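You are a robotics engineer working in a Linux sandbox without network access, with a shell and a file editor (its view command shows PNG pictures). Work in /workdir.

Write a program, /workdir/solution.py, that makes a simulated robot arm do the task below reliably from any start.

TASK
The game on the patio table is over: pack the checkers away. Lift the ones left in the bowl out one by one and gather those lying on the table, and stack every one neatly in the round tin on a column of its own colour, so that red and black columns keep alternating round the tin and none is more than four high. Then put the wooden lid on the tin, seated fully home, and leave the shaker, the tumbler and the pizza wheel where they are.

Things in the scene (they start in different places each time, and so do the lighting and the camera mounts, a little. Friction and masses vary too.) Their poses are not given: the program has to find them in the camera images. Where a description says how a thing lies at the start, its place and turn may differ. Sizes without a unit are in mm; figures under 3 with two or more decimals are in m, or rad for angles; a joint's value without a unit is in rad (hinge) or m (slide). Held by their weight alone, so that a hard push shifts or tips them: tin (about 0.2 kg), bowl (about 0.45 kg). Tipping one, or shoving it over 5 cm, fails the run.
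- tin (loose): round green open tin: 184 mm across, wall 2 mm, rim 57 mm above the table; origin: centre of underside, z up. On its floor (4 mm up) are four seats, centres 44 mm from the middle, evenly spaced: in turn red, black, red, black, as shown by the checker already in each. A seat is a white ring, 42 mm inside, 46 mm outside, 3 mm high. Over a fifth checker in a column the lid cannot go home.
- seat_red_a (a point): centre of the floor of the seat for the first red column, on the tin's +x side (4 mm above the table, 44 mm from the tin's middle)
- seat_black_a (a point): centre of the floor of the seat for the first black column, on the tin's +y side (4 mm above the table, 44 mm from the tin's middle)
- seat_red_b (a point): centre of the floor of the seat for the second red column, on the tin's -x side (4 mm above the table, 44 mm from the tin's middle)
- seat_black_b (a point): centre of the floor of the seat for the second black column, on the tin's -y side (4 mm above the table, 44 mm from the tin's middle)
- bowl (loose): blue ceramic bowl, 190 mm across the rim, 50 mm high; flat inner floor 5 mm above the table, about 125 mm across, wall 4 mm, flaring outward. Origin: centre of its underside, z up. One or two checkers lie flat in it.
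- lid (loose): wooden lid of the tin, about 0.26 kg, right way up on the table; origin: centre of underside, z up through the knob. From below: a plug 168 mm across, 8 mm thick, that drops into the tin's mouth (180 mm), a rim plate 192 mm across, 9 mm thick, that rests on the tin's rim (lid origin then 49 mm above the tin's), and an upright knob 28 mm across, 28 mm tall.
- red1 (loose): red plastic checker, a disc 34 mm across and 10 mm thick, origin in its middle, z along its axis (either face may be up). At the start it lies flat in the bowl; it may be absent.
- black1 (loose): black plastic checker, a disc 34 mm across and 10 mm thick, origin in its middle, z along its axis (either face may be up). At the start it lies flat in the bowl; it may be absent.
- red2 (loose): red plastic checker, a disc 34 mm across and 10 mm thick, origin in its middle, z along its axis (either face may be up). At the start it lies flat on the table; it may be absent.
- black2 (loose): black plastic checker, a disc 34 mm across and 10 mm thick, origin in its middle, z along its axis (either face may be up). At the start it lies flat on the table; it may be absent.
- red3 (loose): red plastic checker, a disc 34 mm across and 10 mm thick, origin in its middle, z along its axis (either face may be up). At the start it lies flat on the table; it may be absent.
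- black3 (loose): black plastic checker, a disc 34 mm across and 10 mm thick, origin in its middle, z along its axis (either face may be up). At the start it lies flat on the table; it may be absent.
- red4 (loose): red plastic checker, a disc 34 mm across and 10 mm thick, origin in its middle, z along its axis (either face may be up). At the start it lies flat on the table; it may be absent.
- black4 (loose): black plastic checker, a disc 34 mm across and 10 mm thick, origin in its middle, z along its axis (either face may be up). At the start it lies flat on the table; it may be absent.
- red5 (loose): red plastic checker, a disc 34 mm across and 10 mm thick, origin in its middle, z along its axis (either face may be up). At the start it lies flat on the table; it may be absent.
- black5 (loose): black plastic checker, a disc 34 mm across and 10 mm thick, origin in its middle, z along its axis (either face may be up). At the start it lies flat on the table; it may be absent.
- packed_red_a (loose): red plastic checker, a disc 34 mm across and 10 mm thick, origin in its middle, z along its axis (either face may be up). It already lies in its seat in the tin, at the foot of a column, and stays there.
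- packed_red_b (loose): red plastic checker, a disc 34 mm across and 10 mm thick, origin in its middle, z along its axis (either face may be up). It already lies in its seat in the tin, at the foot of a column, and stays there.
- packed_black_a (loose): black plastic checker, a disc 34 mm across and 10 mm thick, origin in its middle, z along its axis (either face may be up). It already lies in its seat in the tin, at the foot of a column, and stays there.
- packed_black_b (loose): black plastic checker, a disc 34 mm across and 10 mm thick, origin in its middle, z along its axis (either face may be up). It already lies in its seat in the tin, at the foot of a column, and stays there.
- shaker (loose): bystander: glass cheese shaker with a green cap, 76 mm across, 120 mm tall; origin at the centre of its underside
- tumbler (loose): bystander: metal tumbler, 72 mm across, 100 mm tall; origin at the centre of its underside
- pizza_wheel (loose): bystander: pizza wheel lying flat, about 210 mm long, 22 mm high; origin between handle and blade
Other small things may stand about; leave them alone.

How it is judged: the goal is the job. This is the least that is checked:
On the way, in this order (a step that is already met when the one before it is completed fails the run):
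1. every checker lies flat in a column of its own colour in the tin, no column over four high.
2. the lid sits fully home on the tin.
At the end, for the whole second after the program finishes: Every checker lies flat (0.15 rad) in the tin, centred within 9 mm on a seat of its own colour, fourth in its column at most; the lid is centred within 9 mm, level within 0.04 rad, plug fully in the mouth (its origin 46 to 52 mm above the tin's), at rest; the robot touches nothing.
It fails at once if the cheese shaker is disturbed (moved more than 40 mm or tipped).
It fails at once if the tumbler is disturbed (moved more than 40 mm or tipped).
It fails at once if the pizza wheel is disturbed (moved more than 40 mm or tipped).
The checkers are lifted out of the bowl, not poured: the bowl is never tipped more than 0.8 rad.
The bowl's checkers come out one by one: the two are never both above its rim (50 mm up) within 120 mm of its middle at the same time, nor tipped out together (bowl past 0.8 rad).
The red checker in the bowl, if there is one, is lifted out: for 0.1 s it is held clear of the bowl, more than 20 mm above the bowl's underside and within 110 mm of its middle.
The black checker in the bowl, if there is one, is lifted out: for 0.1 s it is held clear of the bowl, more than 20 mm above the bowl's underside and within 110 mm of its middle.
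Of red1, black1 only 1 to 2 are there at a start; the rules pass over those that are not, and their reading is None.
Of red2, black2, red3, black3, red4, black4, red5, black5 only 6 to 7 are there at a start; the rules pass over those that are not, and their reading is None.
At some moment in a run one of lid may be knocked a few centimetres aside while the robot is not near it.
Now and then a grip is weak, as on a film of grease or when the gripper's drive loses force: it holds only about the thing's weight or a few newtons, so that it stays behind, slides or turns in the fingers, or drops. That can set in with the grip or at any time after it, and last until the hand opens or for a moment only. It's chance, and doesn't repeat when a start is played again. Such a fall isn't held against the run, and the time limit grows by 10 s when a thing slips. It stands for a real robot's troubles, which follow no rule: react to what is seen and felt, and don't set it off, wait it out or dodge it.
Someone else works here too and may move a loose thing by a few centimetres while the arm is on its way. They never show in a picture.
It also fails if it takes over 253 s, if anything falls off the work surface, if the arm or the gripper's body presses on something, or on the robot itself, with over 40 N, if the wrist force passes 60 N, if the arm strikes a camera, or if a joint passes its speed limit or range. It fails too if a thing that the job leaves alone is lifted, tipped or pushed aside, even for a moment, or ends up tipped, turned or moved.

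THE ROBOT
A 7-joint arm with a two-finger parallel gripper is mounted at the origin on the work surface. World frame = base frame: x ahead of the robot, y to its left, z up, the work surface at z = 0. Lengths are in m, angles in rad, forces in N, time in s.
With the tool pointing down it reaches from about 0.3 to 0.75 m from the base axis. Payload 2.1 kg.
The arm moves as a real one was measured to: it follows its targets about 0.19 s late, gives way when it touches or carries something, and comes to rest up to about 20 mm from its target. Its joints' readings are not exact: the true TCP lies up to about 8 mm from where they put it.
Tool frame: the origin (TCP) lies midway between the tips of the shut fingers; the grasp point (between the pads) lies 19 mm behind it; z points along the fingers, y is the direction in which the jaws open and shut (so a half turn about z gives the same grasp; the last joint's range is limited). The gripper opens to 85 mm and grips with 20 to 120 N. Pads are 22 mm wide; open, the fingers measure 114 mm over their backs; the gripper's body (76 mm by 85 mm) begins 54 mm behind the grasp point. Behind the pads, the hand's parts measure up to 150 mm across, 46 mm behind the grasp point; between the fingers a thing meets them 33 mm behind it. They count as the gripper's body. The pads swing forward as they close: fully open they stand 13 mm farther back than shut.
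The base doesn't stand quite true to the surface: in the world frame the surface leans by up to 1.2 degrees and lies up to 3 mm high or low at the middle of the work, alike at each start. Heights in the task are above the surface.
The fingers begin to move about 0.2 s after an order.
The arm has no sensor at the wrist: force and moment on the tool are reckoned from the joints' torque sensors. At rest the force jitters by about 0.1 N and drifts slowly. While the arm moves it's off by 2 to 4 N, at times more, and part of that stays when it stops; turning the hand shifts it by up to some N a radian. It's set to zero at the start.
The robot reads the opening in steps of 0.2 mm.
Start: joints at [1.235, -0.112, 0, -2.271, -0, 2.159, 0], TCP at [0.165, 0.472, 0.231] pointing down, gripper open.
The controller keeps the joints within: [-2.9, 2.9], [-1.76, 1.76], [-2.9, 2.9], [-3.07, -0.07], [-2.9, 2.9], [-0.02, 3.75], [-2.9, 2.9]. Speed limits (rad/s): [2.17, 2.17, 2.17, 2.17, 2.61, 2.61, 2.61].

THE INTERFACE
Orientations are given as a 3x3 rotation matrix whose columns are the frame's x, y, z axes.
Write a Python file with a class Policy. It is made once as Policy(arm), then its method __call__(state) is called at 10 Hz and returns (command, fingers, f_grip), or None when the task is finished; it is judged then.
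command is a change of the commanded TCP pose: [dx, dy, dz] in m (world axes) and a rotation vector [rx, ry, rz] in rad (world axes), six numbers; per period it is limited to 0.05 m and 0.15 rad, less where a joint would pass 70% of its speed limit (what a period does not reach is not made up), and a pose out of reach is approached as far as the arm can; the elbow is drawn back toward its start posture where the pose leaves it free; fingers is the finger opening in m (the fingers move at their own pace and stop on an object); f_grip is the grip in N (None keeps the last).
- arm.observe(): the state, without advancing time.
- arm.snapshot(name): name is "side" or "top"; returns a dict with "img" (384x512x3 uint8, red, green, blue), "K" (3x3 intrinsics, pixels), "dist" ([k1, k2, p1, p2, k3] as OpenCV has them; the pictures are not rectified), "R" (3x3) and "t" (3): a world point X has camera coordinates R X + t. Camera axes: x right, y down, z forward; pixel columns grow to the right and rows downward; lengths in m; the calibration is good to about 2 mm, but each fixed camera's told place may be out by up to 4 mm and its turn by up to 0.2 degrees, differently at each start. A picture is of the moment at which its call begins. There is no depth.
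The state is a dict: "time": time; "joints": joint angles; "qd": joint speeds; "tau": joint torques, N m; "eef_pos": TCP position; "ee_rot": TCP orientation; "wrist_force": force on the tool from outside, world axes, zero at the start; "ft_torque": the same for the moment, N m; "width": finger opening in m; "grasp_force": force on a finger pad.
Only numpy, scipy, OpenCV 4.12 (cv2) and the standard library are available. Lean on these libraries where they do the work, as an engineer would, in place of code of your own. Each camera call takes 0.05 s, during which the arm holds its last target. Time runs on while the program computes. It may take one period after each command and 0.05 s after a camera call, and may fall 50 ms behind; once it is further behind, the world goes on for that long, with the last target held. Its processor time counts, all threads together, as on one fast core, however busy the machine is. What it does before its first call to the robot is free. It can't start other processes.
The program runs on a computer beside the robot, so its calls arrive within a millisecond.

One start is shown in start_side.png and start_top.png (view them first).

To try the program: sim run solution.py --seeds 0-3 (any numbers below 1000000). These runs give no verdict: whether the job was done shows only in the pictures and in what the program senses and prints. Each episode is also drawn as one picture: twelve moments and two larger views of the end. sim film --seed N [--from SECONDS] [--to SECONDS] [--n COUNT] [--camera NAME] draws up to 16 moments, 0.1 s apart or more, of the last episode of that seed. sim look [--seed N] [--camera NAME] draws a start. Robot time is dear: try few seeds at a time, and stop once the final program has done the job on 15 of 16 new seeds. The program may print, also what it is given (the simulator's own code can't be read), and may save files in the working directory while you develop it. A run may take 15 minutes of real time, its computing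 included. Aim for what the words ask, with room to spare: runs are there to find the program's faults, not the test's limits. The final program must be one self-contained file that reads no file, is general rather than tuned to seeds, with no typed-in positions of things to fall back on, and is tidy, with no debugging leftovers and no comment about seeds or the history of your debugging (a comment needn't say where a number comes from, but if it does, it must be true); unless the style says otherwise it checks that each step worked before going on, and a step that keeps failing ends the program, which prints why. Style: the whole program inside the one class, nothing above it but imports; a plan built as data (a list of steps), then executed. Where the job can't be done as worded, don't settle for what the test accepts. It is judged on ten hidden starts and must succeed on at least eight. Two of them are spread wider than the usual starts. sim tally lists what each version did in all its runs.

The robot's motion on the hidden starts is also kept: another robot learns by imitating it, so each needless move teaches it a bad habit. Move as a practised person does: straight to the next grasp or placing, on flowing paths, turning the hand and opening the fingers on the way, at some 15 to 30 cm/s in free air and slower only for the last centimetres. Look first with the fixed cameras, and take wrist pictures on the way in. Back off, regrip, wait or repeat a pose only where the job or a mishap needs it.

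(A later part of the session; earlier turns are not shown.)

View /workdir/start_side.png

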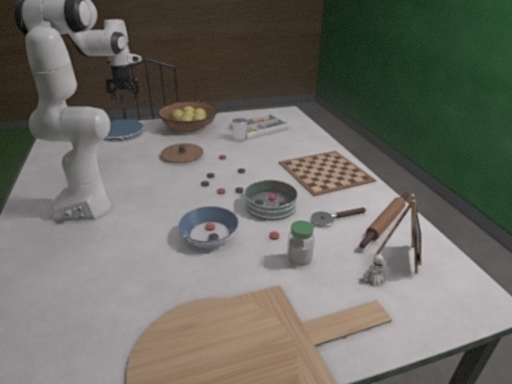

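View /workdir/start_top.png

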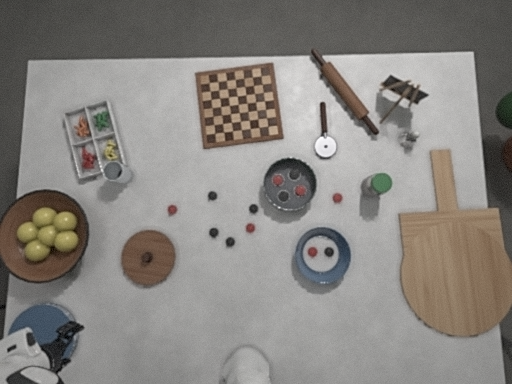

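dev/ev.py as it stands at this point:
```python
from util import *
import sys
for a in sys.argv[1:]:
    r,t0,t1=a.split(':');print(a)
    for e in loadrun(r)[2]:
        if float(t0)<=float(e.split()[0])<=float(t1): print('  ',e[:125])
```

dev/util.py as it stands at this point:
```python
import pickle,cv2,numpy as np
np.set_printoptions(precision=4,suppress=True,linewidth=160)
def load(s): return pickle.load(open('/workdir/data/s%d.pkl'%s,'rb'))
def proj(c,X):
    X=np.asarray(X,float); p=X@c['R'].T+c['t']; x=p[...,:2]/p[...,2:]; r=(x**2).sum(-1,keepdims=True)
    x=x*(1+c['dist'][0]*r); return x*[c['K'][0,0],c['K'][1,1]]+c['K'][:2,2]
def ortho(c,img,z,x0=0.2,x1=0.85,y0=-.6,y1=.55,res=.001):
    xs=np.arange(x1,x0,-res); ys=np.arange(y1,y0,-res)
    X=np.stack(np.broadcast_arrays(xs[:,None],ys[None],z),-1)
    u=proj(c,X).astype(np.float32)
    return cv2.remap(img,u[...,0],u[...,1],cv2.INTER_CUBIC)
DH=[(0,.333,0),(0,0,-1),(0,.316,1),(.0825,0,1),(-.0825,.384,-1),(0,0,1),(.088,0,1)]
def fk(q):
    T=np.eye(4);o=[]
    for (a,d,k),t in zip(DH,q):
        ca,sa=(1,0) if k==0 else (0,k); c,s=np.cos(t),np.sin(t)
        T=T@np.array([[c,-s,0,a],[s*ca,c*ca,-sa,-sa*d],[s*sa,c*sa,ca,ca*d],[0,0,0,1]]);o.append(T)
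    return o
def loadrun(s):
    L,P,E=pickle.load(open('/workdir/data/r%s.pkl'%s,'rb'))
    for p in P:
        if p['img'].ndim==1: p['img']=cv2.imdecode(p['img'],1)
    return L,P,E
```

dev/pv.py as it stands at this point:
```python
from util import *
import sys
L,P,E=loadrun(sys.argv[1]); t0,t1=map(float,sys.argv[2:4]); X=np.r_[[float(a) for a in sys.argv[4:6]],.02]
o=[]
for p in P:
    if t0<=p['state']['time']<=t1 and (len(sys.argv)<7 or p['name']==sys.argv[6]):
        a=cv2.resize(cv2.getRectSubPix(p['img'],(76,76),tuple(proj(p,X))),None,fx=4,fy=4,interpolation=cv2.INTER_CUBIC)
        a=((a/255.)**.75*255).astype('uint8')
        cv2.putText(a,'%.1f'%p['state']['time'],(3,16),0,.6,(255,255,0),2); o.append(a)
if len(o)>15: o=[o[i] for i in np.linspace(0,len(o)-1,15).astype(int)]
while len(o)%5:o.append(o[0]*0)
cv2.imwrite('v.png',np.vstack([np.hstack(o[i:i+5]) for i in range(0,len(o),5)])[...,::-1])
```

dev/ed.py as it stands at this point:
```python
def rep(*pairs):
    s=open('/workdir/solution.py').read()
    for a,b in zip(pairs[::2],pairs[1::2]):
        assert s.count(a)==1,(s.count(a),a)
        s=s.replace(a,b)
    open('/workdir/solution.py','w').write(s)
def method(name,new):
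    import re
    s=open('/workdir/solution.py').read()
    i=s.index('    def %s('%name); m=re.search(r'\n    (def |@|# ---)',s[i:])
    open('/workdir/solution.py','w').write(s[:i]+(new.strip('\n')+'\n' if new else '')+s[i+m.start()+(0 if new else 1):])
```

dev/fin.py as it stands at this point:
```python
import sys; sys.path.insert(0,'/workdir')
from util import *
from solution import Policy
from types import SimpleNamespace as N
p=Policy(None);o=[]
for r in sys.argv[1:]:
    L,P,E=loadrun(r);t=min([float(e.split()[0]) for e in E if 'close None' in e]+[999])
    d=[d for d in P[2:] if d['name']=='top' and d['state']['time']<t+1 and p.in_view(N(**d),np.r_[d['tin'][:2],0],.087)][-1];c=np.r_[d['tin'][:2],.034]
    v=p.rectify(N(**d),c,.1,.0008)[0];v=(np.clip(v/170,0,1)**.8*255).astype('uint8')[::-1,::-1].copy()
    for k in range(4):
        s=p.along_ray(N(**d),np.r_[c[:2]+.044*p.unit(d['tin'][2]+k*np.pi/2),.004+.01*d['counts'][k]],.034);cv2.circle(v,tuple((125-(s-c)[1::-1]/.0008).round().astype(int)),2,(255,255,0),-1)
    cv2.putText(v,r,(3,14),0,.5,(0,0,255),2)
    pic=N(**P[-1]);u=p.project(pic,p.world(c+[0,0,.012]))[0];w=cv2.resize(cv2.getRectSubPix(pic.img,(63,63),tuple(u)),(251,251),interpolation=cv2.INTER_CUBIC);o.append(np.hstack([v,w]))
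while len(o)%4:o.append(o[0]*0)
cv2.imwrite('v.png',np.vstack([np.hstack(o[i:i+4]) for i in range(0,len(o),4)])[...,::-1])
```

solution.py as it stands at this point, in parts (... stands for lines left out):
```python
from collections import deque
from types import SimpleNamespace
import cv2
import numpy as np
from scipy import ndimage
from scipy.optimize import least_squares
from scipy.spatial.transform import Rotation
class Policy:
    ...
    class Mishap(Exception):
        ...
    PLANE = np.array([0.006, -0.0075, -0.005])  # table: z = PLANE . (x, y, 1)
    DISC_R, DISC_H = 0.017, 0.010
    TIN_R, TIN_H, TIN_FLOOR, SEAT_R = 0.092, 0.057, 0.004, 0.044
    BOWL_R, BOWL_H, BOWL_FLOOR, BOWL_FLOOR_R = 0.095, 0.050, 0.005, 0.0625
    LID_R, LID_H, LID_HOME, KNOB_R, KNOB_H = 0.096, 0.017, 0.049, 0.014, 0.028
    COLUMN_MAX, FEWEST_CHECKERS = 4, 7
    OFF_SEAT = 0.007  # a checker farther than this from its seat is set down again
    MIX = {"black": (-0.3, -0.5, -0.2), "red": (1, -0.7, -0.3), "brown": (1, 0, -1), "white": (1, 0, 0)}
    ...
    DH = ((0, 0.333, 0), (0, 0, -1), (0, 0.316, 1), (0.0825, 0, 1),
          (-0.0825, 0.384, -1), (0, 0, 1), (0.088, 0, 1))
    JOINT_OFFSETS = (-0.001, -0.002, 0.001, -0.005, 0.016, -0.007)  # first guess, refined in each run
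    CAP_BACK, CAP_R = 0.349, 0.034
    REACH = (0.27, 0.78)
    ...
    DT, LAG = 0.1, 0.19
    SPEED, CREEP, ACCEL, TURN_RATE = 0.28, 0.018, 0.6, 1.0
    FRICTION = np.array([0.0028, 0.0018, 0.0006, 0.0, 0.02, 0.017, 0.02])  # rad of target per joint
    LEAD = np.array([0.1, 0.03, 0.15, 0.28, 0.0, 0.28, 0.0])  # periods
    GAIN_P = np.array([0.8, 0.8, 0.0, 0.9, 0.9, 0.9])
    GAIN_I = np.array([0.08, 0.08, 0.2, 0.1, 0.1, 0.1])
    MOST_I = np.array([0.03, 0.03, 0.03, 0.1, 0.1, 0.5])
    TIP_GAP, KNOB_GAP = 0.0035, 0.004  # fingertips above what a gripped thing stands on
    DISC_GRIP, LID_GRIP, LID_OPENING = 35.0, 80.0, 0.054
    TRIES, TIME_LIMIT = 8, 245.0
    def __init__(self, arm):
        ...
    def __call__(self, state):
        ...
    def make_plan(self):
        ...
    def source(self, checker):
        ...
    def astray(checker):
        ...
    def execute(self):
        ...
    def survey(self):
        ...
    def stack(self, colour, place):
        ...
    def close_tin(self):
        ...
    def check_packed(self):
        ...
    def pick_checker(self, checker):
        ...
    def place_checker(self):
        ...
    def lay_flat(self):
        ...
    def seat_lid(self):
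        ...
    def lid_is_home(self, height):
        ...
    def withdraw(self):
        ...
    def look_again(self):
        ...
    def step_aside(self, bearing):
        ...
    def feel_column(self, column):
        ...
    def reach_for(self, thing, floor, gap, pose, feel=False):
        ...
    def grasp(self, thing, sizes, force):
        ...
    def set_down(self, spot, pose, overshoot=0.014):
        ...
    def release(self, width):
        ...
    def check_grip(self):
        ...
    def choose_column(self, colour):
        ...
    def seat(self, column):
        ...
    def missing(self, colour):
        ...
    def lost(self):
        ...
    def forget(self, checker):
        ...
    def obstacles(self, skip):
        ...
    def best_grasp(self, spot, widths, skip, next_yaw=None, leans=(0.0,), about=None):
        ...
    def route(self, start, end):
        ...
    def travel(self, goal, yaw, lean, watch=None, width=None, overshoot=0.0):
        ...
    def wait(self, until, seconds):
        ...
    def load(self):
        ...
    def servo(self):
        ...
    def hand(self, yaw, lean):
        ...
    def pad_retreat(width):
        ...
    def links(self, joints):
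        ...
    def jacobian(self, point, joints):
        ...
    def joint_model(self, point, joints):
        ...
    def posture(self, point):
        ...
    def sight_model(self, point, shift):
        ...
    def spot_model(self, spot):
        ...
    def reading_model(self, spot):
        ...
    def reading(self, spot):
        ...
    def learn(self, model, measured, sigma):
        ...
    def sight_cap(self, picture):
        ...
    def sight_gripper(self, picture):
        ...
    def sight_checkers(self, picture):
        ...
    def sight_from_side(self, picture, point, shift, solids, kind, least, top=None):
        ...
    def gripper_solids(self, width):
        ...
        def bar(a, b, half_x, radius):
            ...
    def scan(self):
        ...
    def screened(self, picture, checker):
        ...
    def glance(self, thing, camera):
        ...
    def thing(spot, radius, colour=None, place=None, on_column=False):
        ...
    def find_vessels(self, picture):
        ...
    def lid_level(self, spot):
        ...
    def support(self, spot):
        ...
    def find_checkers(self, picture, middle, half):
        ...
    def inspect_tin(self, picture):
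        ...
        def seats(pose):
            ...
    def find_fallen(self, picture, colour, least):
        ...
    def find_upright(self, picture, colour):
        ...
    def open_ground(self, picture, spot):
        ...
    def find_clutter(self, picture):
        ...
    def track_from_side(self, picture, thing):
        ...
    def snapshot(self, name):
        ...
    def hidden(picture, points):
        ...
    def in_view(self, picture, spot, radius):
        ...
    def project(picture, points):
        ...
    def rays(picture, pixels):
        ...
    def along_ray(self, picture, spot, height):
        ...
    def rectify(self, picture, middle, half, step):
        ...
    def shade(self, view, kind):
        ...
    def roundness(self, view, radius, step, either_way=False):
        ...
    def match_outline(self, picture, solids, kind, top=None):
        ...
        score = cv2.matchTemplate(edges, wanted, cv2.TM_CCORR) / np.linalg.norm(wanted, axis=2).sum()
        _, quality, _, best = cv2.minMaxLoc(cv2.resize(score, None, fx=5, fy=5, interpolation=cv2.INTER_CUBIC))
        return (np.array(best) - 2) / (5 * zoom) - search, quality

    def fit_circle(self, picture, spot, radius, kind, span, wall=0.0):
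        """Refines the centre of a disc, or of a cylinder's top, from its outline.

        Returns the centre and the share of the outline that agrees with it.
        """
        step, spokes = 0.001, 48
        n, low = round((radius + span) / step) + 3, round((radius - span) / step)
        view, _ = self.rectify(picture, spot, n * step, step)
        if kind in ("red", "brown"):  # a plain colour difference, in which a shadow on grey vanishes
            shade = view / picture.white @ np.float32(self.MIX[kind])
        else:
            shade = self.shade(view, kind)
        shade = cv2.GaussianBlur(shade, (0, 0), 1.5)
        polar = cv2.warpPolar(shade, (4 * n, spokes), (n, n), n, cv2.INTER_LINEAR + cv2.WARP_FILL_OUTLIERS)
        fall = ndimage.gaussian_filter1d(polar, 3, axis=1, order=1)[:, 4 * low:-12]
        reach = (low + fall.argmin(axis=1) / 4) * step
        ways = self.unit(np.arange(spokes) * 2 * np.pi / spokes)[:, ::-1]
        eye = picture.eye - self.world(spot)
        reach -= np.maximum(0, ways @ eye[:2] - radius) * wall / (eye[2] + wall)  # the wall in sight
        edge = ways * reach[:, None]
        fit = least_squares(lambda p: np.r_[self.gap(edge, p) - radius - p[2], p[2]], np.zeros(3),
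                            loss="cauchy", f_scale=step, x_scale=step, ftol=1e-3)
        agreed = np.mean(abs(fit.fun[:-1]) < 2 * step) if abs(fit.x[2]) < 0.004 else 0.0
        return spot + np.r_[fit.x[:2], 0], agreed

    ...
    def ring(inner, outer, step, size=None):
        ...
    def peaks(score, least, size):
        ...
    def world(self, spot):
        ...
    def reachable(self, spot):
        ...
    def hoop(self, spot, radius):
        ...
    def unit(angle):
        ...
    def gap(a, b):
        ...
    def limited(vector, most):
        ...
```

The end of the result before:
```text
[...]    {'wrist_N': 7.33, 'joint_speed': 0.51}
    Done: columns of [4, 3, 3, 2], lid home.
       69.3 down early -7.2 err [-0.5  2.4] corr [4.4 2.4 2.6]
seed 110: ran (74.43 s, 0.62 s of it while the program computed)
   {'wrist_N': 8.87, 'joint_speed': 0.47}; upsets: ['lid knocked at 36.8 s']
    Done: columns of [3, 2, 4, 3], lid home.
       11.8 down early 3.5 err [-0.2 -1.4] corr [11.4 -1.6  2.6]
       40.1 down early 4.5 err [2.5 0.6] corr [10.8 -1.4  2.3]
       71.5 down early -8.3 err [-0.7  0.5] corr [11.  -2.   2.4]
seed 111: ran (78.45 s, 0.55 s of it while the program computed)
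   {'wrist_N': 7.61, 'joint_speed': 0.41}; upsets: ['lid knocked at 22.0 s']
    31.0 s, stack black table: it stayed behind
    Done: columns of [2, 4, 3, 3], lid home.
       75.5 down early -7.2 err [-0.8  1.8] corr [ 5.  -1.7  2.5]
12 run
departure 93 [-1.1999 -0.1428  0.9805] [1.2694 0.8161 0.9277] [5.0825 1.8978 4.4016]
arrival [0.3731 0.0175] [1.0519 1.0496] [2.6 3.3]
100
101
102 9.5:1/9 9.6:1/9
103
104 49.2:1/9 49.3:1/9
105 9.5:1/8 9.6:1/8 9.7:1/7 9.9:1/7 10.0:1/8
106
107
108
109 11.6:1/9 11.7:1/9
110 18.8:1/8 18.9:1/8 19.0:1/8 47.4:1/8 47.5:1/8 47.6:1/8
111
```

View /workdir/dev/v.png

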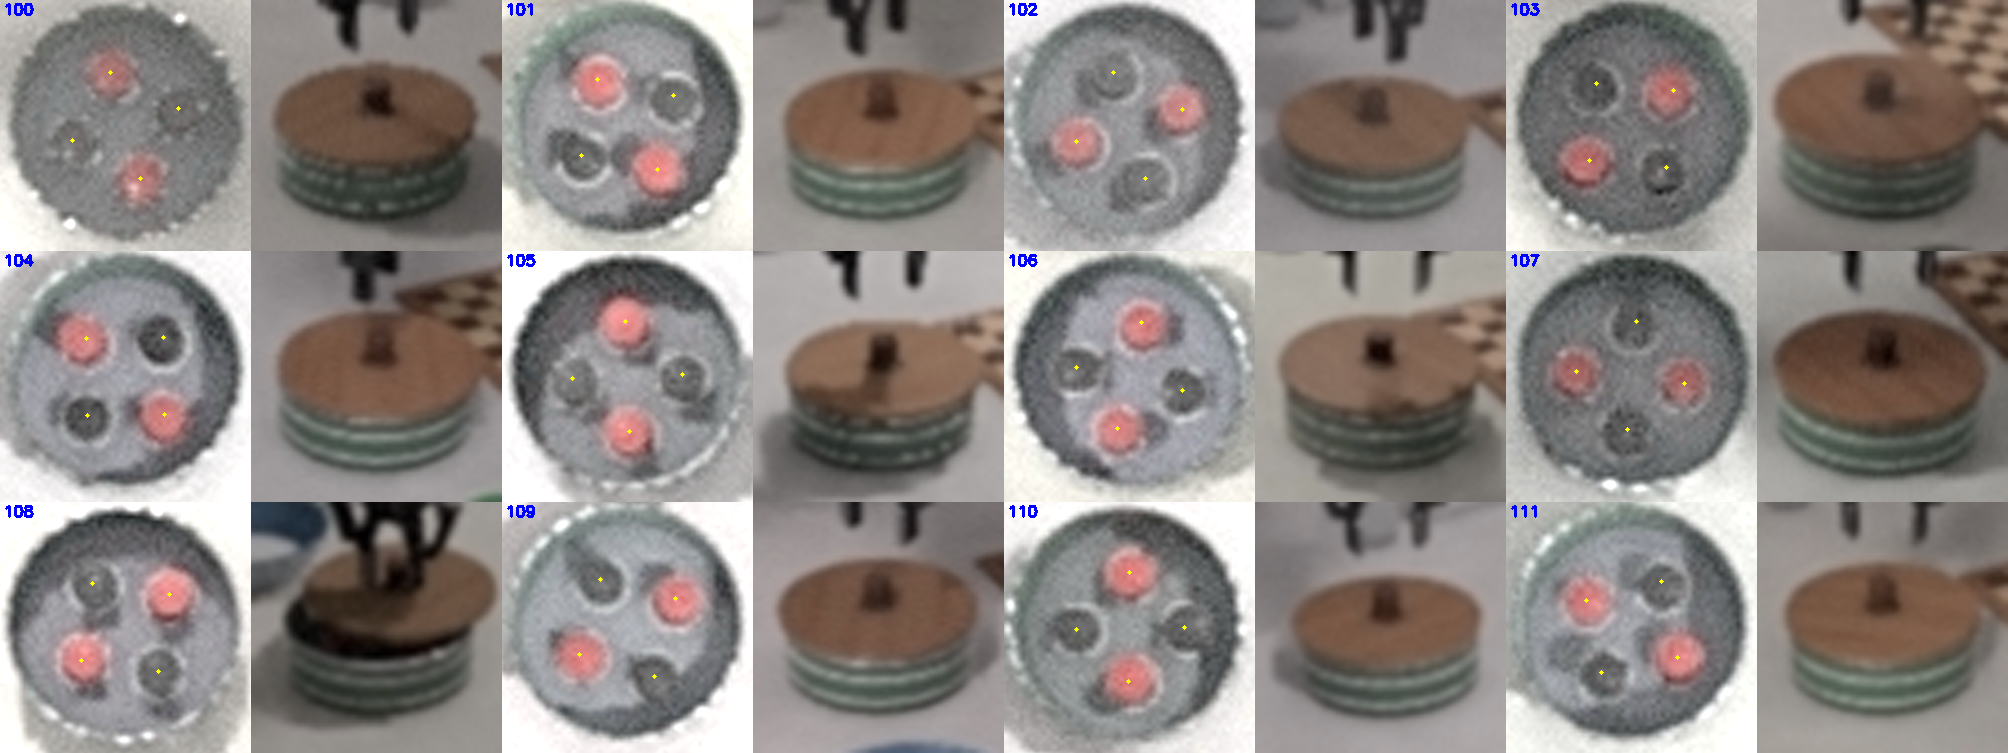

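```bash
cd /workdir/dev; sed -i 's/e\[:125\]/e[:135]/' ev.py; python3 ev.py 104:60:112 108:60:96 100:74:84| grep -v scan; python3 - <<'E'
from util import *
np.set_printoptions(precision=2)
for r,t in((108,None),(104,None)):
    L,P,E=loadrun(r);t0=min(float(e.split()[0]) for e in E if 'close None' in e);t=min(float(e.split()[0]) for e in E if 'down' in e and float(e.split()[0])>t0);print(r,P[2]['state']['time'])
    for l in L:
        if t-1<l['time']<t+.3: print('%.1f'%l['time'],l['eef_pos']*1e3,l['wrist_force'],l['ft_torque'],l['ee_rot'][:2,2]*1e3,l['width'])
E
python3 pv.py 108 66 84 .6 .05 side
```

View /workdir/dev/v.png

```text
104:60:112
   63.2 down early -1.3 err [0.1 0.4] corr [ 8.9 -5.1  2.5] load [ 0.3 -0.2  1.7 -0.   0.  -0. ]
   63.5 pose [397.2 273.9  21. ] yaw -0.76 lean 0.0 w 54 room 13.0
   65.5 SIDE None [-0.1 -5.7  0. ]
   66.0 SIDE None [ 0.4 -7.8  0. ]
   67.5 COLS r3[1.7 4.7] b3[-0.8  0. ] r3[-1.4  0.6] b3*[-0.7  2.1]
   67.5 close None None [ 1.3 -0.1 22.3]
   68.0 held [-2.8  0.  20.9] 26.3 57.3
   72.1 down early -2.5 err [-0.8  1.3] corr [ 9.1 -4.8  2.5] load [ 0.8 -1.1  2.6 -0.2  0.2  0.1]
   74.2 down early -2.8 err [1.7 0.6] corr [ 9.1 -4.9  2.5] load [-0.6  0.9  3.9  0.2  0.2 -0.1]
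   76.2 down early -3.0 err [ 0.8 -1.1] corr [ 9.  -4.9  2.5] load [-0.3  0.5  4.1  0.1  0.2 -0.1]
   78.2 down early -1.8 err [1.  0.1] corr [ 9.  -5.   2.5] load [-0.8  0.3  1.9  0.1  0.  -0. ]
   81.2 pose [662.4 -60.9  74. ] yaw -0.73 lean 0.0 w 54 room 13.0
   85.8 close None None [-0.3  0.  16.1]
   86.2 held [-0.4 -0.  17.8] 26.3 63.7
   88.4 down early -3.5 err [ 1.1 -0.7] corr [ 9.1 -4.8  2.5] load [-0.7  0.6  3.3 -0.1  0.4 -0.1]
   90.4 down early -3.1 err [0.3 0.1] corr [ 9.1 -4.9  2.5] load [ 0.  -0.1  3.3 -0.   0.3  0. ]
   92.5 down early -2.2 err [ 0.8 -0.1] corr [ 9.1 -4.9  2.5] load [-0.9 -0.4  2.3 -0.1  0.1  0. ]
   94.3 down early -0.8 err [0.8 0.1] corr [ 9.1 -5.   2.5] load [-0.2 -0.6  5.   0.   0.4  0. ]
   97.3 pose [671.7 -59.2  74. ] yaw -0.73 lean 0.0 w 54 room 13.0
   101.9 close None None [-0.5  0.1 15.5]
   102.3 held [-0.6  0.  17.8] 26.7 70.6
   104.2 down early 4.5 err [ 1.5 -1.9] corr [ 9.1 -4.8  2.5] load [ 0.   0.   3.6 -0.2  0.3  0. ]
   106.0 down early 0.9 err [-0.3  0.3] corr [ 9.1 -4.8  2.5] load [-0.   0.5  4.  -0.   0.2 -0.1]
   107.8 down early -0.7 err [0.6 0.5] corr [ 9.1 -4.9  2.5] load [ 0.2  0.   3.3 -0.   0.2  0. ]
   109.6 down early -0.4 err [1. 0.] corr [ 9.1 -5.   2.5] load [-1.3 -0.7  3.6  0.   0.3  0.1]
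108:60:96
   61.3 down early -0.8 err [-0.3 -1.6] corr [ 6.6 -1.4  2.4] load [ 0.5  0.3  1.8  0.   0.  -0. ]
   61.6 pose [ 550.7 -395.3   21. ] yaw -2.30 lean 0.0 w 54 room 13.0
   66.7 touch innov [-0.6]
   67.5 COLS r3[1.6 0.5] b3*[-1.  -1.1] r3[ 1.9 -0.5] b3[-0.1 -0.4]
   67.5 close None None [ 0.5 -0.2 15.1]
   68.0 held [ 0.2  0.  18.5] 26.3 60.1
   72.5 down early 0.7 err [ 1.1 -2.9] corr [ 6.4 -1.4  2.3] load [-0.6  2.1  4.5  0.5  0.1  0. ]
   74.3 down early 0.6 err [ 2.1 -2.8] corr [ 6.4 -1.4  2.3] load [-0.1 -0.9  2.4  0.1 -0.   0. ]
   76.1 down early 0.3 err [ 1.9 -1. ] corr [ 6.3 -1.4  2.3] load [-0.7  1.2  2.2  0.2  0.   0. ]
   77.9 down early 0.3 err [ 1.7 -0.3] corr [ 6.3 -1.5  2.3] load [-0.9  0.1  2.8  0.   0.   0. ]
   80.6 pose [588.3  20.   74.3] yaw -2.29 lean 0.0 w 54 room 13.0
   84.7 close None None [-0.4 -0.  15.6]
   85.1 held [-0.4  0.  18.8] 26.5 69.7
   87.1 down early 1.1 err [2.4 1.4] corr [ 6.3 -1.4  2.3] load [-1.   0.3  2.3 -0.   0.   0. ]
   88.9 down early 1.2 err [ 2.4 -0.3] corr [ 6.3 -1.4  2.3] load [-1.7  0.6  2.7  0.   0.2  0. ]
   90.6 down early 1.8 err [0.1 0.3] corr [ 6.3 -1.4  2.3] load [-1.6  0.6  2.4 -0.   0.1 -0. ]
   92.2 down early 2.2 err [0.2 0.2] corr [ 6.3 -1.5  2.3] load [-0.2 -0.3  4.1 -0.  -0.   0. ]
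   95.0 pose [602.1  44.1  74.8] yaw -2.25 lean 0.0 w 54 room 13.0
100:74:84
   74.6 touch innov [-0.1]
   75.4 COLS r3[ 1.7 -0.7] b3[-1.6 -1.3] r3[-0.  -0.3] b4*[-0.6  0.8]
   75.4 close None None [ 0.  -0.2 15.5]
   75.9 held [ 0.8 -0.  18.4] 26.3 60.6
   80.6 down early -3.1 err [0.8 1.6] corr [6.2 1.5 2.7] load [-0.1  0.5  1.7  0.2  0.2  0.1]
   82.8 down early -8.1 err [0.7 1.5] corr [6.2 1.4 2.7] load [-0.9  1.5  3.7 -0.1  0.4  0. ]
108 46.8417
71.6 [597.82  33.35 102.15] [-1.35 -5.85 -3.1 ] [-0.45  0.13  0.09] [  0.09 -12.35] 0.025821
71.7 [598.3   32.71  96.87] [-2.34 -5.3  -2.63] [-0.39  0.21  0.12] [  0.28 -11.95] 0.025821
71.9 [598.58  33.07  91.4 ] [-0.99 -5.2  -3.59] [-0.41  0.08  0.07] [  1.67 -12.44] 0.025821
72.0 [598.47  33.75  88.82] [-1.39 -5.67 -2.87] [-0.42  0.12  0.09] [  2.43 -12.91] 0.025821
72.1 [598.19  34.27  86.4 ] [-2.76 -5.43 -2.88] [-0.4   0.25  0.13] [  3.29 -13.65] 0.025821
72.2 [597.76  34.39  83.91] [-2.59 -4.66 -2.46] [-0.31  0.24  0.12] [  3.75 -14.55] 0.025821
72.3 [597.45  34.09  81.43] [-1.06 -5.13 -1.77] [-0.33  0.1   0.07] [  4.07 -15.48] 0.025821
72.4 [597.36  33.6   78.93] [-1.5  -3.94 -1.68] [-0.21  0.15  0.07] [  4.32 -16.32] 0.025821
72.5 [597.67  33.21  76.81] [-1.96 -3.17  1.68] [0.06 0.19 0.1 ] [  5.36 -17.  ] 0.025821
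72.6 [598.42  33.22  76.62] [-1.55 -4.31  1.91] [-0.12  0.14  0.07] [  8.02 -17.63] 0.025821
72.7 [597.88  33.56  76.71] [-0.82 -3.7   0.19] [-0.08 -0.15  0.04] [  6.06 -15.78] 0.025821
104 54.775
71.1 [658.96 -71.39  94.8 ] [-4.6  -0.83 -1.25] [-0.02  0.19  0.05] [  0.09 -10.76] 0.025650000000000003
71.2 [661.93 -71.54  90.39] [-3.87 -0.73 -2.29] [0.   0.07 0.06] [  1.71 -10.64] 0.025650000000000003
71.4 [663.66 -69.46  83.99] [-2.71 -0.72 -3.24] [0.06 0.04 0.09] [ 2.03 -8.68] 0.025650000000000003
71.5 [663.96 -68.5   81.19] [-3.93 -0.8  -3.46] [0.06 0.03 0.11] [ 1.74 -7.36] 0.025650000000000003
71.6 [664.12 -68.28  79.5 ] [-3.87 -0.41 -3.38] [0.05 0.03 0.07] [ 2.1  -5.88] 0.025650000000000003
71.7 [664.36 -68.76  78.61] [-3.8  -0.81 -2.34] [0.07 0.09 0.09] [ 3.1  -4.45] 0.025650000000000003
71.8 [664.69 -69.19  78.56] [-4.18 -1.03 -2.24] [0.02 0.08 0.1 ] [ 4.53 -2.94] 0.025650000000000003
71.9 [664.94 -69.27  78.29] [-4.22 -1.07 -2.99] [-0.    0.02  0.11] [ 5.54 -1.53] 0.025650000000000003
72.0 [665.03 -69.04  77.5 ] [-3.04 -1.83 -0.65] [-0.11  0.2   0.18] [ 5.77 -0.37] 0.025650000000000003
72.1 [665.1  -68.87  77.36] [-3.04 -1.89 -0.43] [-0.11  0.24  0.19] [6.   0.51] 0.025650000000000003
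72.2 [665.17 -68.74  77.18] [-2.62 -1.41 -0.29] [-0.06  0.19  0.13] [6.21 1.15] 0.025650000000000003
72.3 [664.72 -68.56  77.46] [-2.25 -0.45 -1.56] [ 0.07 -0.05  0.05] [3.18 0.03] 0.025650000000000003
```

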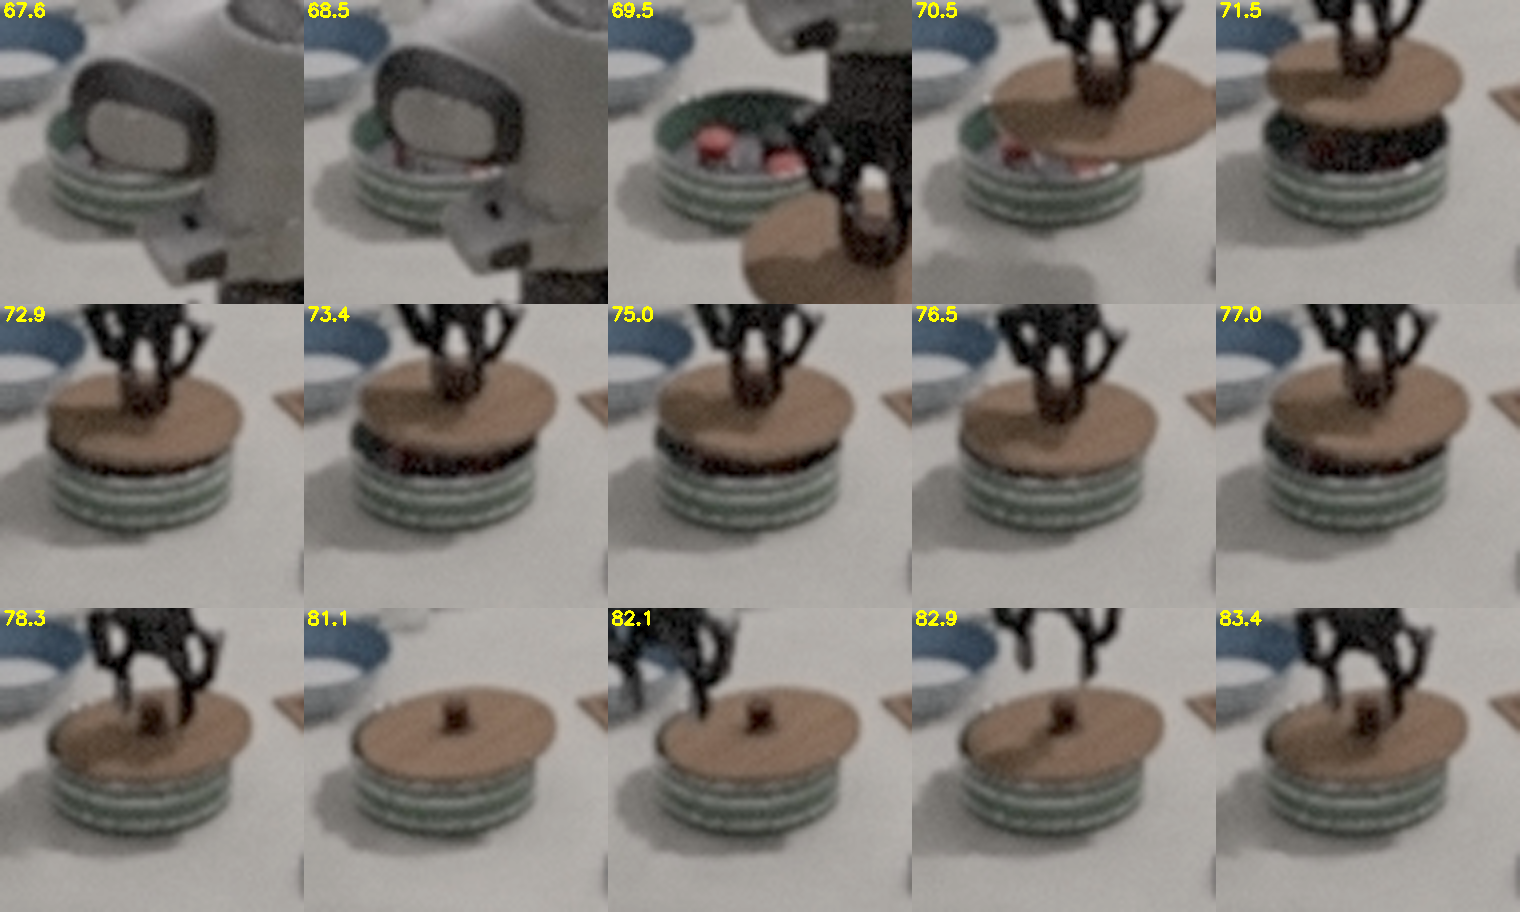

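```bash
cd /workdir/dev; python3 - <<'E'
from ed import *
rep('''        edge = ways * reach[:, None]
        fit = least_squares(lambda p: np.r_[self.gap(edge, p) - radius - p[2], p[2]], np.zeros(3),
                            loss="cauchy", f_scale=step, x_scale=step, ftol=1e-3)
''','''        in_sight = ~self.hidden(picture, self.world(spot + np.c_[radius * ways, np.zeros(spokes)]))
        if in_sight.mean() < 0.25:
            return spot, 0.0
        edge = (ways * reach[:, None])[in_sight]
        free = in_sight.mean() > 0.8  # a part of the outline does not tell the size as well
        fit = least_squares(lambda p: np.r_[self.gap(edge, p) - radius - free * p[2], p[2]], np.zeros(3),
                            loss="cauchy", f_scale=step, x_scale=step, ftol=1e-3)
''','the share of the outline that agrees','the share of the visible outline that agrees')
E
cat > lh.py <<'E'
import sys,re; sys.path.insert(0,'/workdir')
from util import *
import solution
from types import SimpleNamespace as N
np.set_printoptions(precision=1)
ls=solution.least_squares;last=[0]
def f(*a,**k): last[0]=ls(*a,**k);return last[0]
solution.least_squares=f
p=solution.Policy(None)
for r in sys.argv[1:]:
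    L,P,E=loadrun(r);i=[k for k,e in enumerate(E) if 'close None' in e][0];h=[e for e in E[i:] if 'held' in e][0];dn=[e for e in E[i:] if 'down' in e][0]
    ih=np.array(re.search(r'\[(.*?)\]',h)[1].split(),float)/1e3;co=np.array(re.search(r'corr \[(.*?)\]',dn)[1].split(),float)/1e3
    pic=N(**P[0]);q=solution.Policy(None);q.find_vessels(pic);q.fit_circle(pic,q.lid.spot+[0,0,.017],.096,'brown',.008);print(r,dn[:40],'dr %.1f'%(last[0].x[2]*1e3),end=' ')
    for d in P:
        st=d['state']
        if d['name']=='top' and float(h.split()[0])<st['time']<float(dn.split()[0])+.3:
            pic=N(**d);s=st['eef_pos']+st['ee_rot']@ih-co;s[2]+=.017-p.PLANE@[*s[:2],1]
            t,_=p.fit_circle(pic,s,.096,'brown',.014);t,k=p.fit_circle(pic,t,.096,'brown',.007);print((t-s)[:2]*1e3,'%.1f/%d'%(k,len(last[0].fun)),end=' ')
    print()
E
python3 lh.py $(seq 100 111)
```

```text
100 80.6 down early -3.1 err [0.8 1.6] corr  dr 0.2 [0. 0.] 0.0/49 [0. 0.] 0.0/49 [0. 0.] 0.0/49 [0. 0.] 0.0/49 [0. 0.] 0.0/49 [0. 0.] 0.0/49 [0. 0.] 0.0/49 [0. 0.] 0.0/49 
101 74.3 down early -1.3 err [-1.  -3.1] cor dr -0.2 [0. 0.] 0.0/49 [0. 0.] 0.0/49 [0. 0.] 0.0/49 [0. 0.] 0.0/49 [0. 0.] 0.0/49 [0. 0.] 0.0/49 [0. 0.] 0.0/49 
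102 70.9 down early -8.6 err [ 0.5 -1.5] cor dr -0.6 [0. 0.] 0.0/49 [0. 0.] 0.0/49 [0. 0.] 0.0/49 [0. 0.] 0.0/49 [0. 0.] 0.0/49 [0. 0.] 0.0/49 [0. 0.] 0.0/49 
103 75.9 down early -1.5 err [-0.9  0.7] cor dr -0.9 [0. 0.] 0.0/49 [0. 0.] 0.0/49 [0. 0.] 0.0/49 [0. 0.] 0.0/49 [0. 0.] 0.0/49 [0. 0.] 0.0/49 [0. 0.] 0.0/49 [0. 0.] 0.0/49 
104 72.1 down early -2.5 err [-0.8  1.3] cor dr -2.4 [0. 0.] 0.0/49 [0. 0.] 0.0/49 [0. 0.] 0.0/49 [0. 0.] 0.0/49 [0. 0.] 0.0/49 [0. 0.] 0.0/49 [0. 0.] 0.0/49 
105 69.0 down early -2.5 err [-0.9 -3.3] cor dr -1.9 [0. 0.] 0.0/49 [0. 0.] 0.0/49 [0. 0.] 0.0/49 [0. 0.] 0.0/49 [0. 0.] 0.0/49 [0. 0.] 0.0/49 [0. 0.] 0.0/49 
106 63.4 down early -7.7 err [-0.9  1.7] cor dr -1.6 [0. 0.] 0.0/49 [0. 0.] 0.0/49 [0. 0.] 0.0/49 [0. 0.] 0.0/49 [0. 0.] 0.0/49 [0. 0.] 0.0/49 
107 68.0 down early -8.9 err [-0.3 -1.9] cor dr -2.0 [0. 0.] 0.0/49 [0. 0.] 0.0/49 [0. 0.] 0.0/49 [0. 0.] 0.0/49 [0. 0.] 0.0/49 [0. 0.] 0.0/49 
108 72.5 down early 0.7 err [ 1.1 -2.9] corr dr -1.3 [0. 0.] 0.0/49 [0. 0.] 0.0/49 [0. 0.] 0.0/49 [0. 0.] 0.0/49 [0. 0.] 0.0/49 [0. 0.] 0.0/49 [0. 0.] 0.0/49 [0. 0.] 0.0/49 
109 69.3 down early -7.2 err [-0.5  2.4] cor dr -0.4 [0. 0.] 0.0/49 [0. 0.] 0.0/49 [0. 0.] 0.0/49 [0. 0.] 0.0/49 [0. 0.] 0.0/49 [0.2 2.4] 0.9/14 
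110 71.5 down early -8.3 err [-0.7  0.5] cor dr -2.4 [0. 0.] 0.0/49 [0. 0.] 0.0/49 [0. 0.] 0.0/49 [0. 0.] 0.0/49 [-3.2  1.9] 0.8/16 
111 75.5 down early -7.2 err [-0.8  1.8] cor dr -1.0 [0. 0.] 0.0/49 [0. 0.] 0.0/49 [0. 0.] 0.0/49 [0. 0.] 0.0/49 [0. 0.] 0.0/49 [0.3 2.4] 0.9/13
```

```bash
cd /workdir/dev; sed -i 's/pic=N(\*\*d);s=st/pic=N(**d);pic.spheres=pic.spheres[:-7];s=st/; s/s,.096/s,.095/; s/t,.096/t,.095/' lh.py; python3 lh.py $(seq 100 111) 4 5 9 10; python3 pv.py 108 67 73 .6 -.1 top
```

View /workdir/dev/v.png

```text
100 80.6 down early -3.1 err [0.8 1.6] corr  dr 0.2 [-3.4 -3. ] 0.7/24 [-3.3 -3.4] 0.6/24 [-2.5 -2.2] 0.7/25 [-2.9  3.2] 0.8/23 [-3.1  4.1] 0.8/21 [-1.2  4.6] 0.5/17 [0. 0.] 0.0/17 [0. 0.] 0.0/17 
101 74.3 down early -1.3 err [-1.  -3.1] cor dr -0.2 [4.7 1.9] 0.9/20 [4.9 0.5] 0.5/20 [3.6 1.4] 0.7/20 [ 1.7 -1.3] 1.0/15 [0. 0.] 0.0/15 [0. 0.] 0.0/15 [0. 0.] 0.0/15 
102 70.9 down early -8.6 err [ 0.5 -1.5] cor dr -0.6 [1. 6.] 0.5/18 [1.8 2. ] 0.6/18 [0.9 3.1] 0.8/17 [0.5 1.8] 0.6/15 [0. 0.] 0.0/15 [0. 0.] 0.0/15 [0. 0.] 0.0/15 
103 75.9 down early -1.5 err [-0.9  0.7] cor dr -0.9 [-0.5 -5.1] 1.0/23 [-1.7 -3.6] 0.9/23 [-1.1 -2.5] 0.9/23 [-1.3 -0.8] 0.8/20 [-0.6  2.2] 0.9/16 [0. 0.] 0.0/16 [0. 0.] 0.0/16 [0. 0.] 0.0/16 
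104 72.1 down early -2.5 err [-0.8  1.3] cor dr -2.4 [-5.2  0.5] 0.7/24 [-6.5 -2.1] 0.6/23 [-7.2  1. ] 0.7/24 [-7.8  1.7] 0.0/14 [0. 0.] 0.0/14 [0. 0.] 0.0/14 [0. 0.] 0.0/14 
105 69.0 down early -2.5 err [-0.9 -3.3] cor dr -1.9 [1.9 3.1] 0.5/19 [3.4 4.1] 0.7/20 [1.4 1.5] 0.7/19 [-1.6  0.3] 1.0/16 [0. 0.] 0.0/16 [0. 0.] 0.0/16 [0. 0.] 0.0/16 
106 63.4 down early -7.7 err [-0.9  1.7] cor dr -1.6 [-0.5 -5.6] 0.7/22 [-1.4 -4.9] 0.8/22 [ 0.2 -3.2] 0.7/20 [ 1.6 -2.4] 0.6/17 [0. 0.] 0.0/17 [0. 0.] 0.0/17 
107 68.0 down early -8.9 err [-0.3 -1.9] cor dr -2.0 [0.7 3.6] 0.7/16 [0.5 2.2] 0.6/17 [2.  3.4] 0.8/16 [0. 0.] 0.0/16 [0. 0.] 0.0/16 [0. 0.] 0.0/16 
108 72.5 down early 0.7 err [ 1.1 -2.9] corr dr -1.3 [0. 0.] 0.0/49 [0. 0.] 0.0/49 [0. 0.] 0.0/49 [0. 0.] 0.0/49 [0. 0.] 0.0/49 [0. 0.] 0.0/49 [0. 0.] 0.0/49 [0. 0.] 0.0/49 
109 69.3 down early -7.2 err [-0.5  2.4] cor dr -0.4 [ 1.4 -4.6] 0.7/22 [ 0.7 -4.7] 0.8/23 [-1.1 -3. ] 0.8/23 [-0.1 -0.2] 0.8/19 [1.6 0.5] 0.6/16 [0.1 1.5] 0.9/13 
110 71.5 down early -8.3 err [-0.7  0.5] cor dr -2.4 [-0.2 -2.7] 0.6/22 [ 0.6 -2.8] 0.8/22 [-0.9 -1.1] 0.9/22 [ 1.2 -0.2] 0.6/19 [-2.6  0.6] 0.8/16 
111 75.5 down early -7.2 err [-0.8  1.8] cor dr -1.0 [ 0.9 -5.6] 0.8/24 [ 0.  -5.5] 0.7/24 [ 0.9 -3.8] 0.8/25 [ 0.2 -2.2] 1.0/22 [-0.7  0.6] 0.5/15 [2.1 1.4] 1.0/13 
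4 62.0 down early -3.1 err [-1.1 -2.2] cor dr -1.7 [0. 0.] 0.0/49 [0. 0.] 0.0/49 [0. 0.] 0.0/49 [0. 0.] 0.0/49 [0. 0.] 0.0/49 [0. 0.] 0.0/49 
Traceback (most recent call last):
  File "/workdir/dev/lh.py", line 13, in <module>
    pic=N(**P[0]);q=solution.Policy(None);q.find_vessels(pic);q.fit_circle(pic,q.lid.spot+[0,0,.017],.096,'brown',.008);print(r,dn[:40],'dr %.1f'%(last[0].x[2]*1e3),end=' ')
                                          ~~~~~~~~~~~~~~^^^^^
  File "/workdir/solution.py", line 811, in find_vessels
    top, _ = self.fit_circle(picture, top, self.LID_R, "brown", 0.01)
             ~~~~~~~~~~~~~~~^^^^^^^^^^^^^^^^^^^^^^^^^^^^^^^^^^^^^^^^^
  File "/workdir/solution.py", line 1161, in fit_circle
    shade = view / picture.white @ np.float32(self.MIX[kind])
                   ^^^^^^^^^^^^^
AttributeError: 'types.SimpleNamespace' object has no attribute 'white'
```

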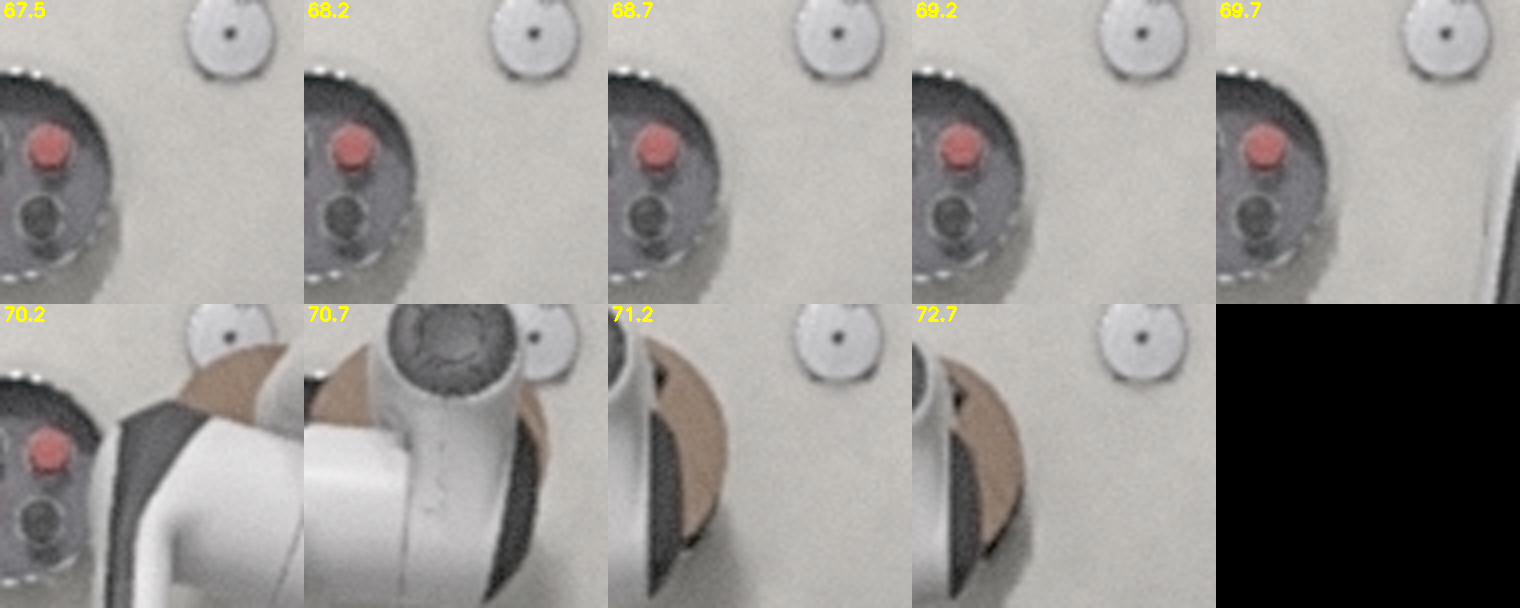

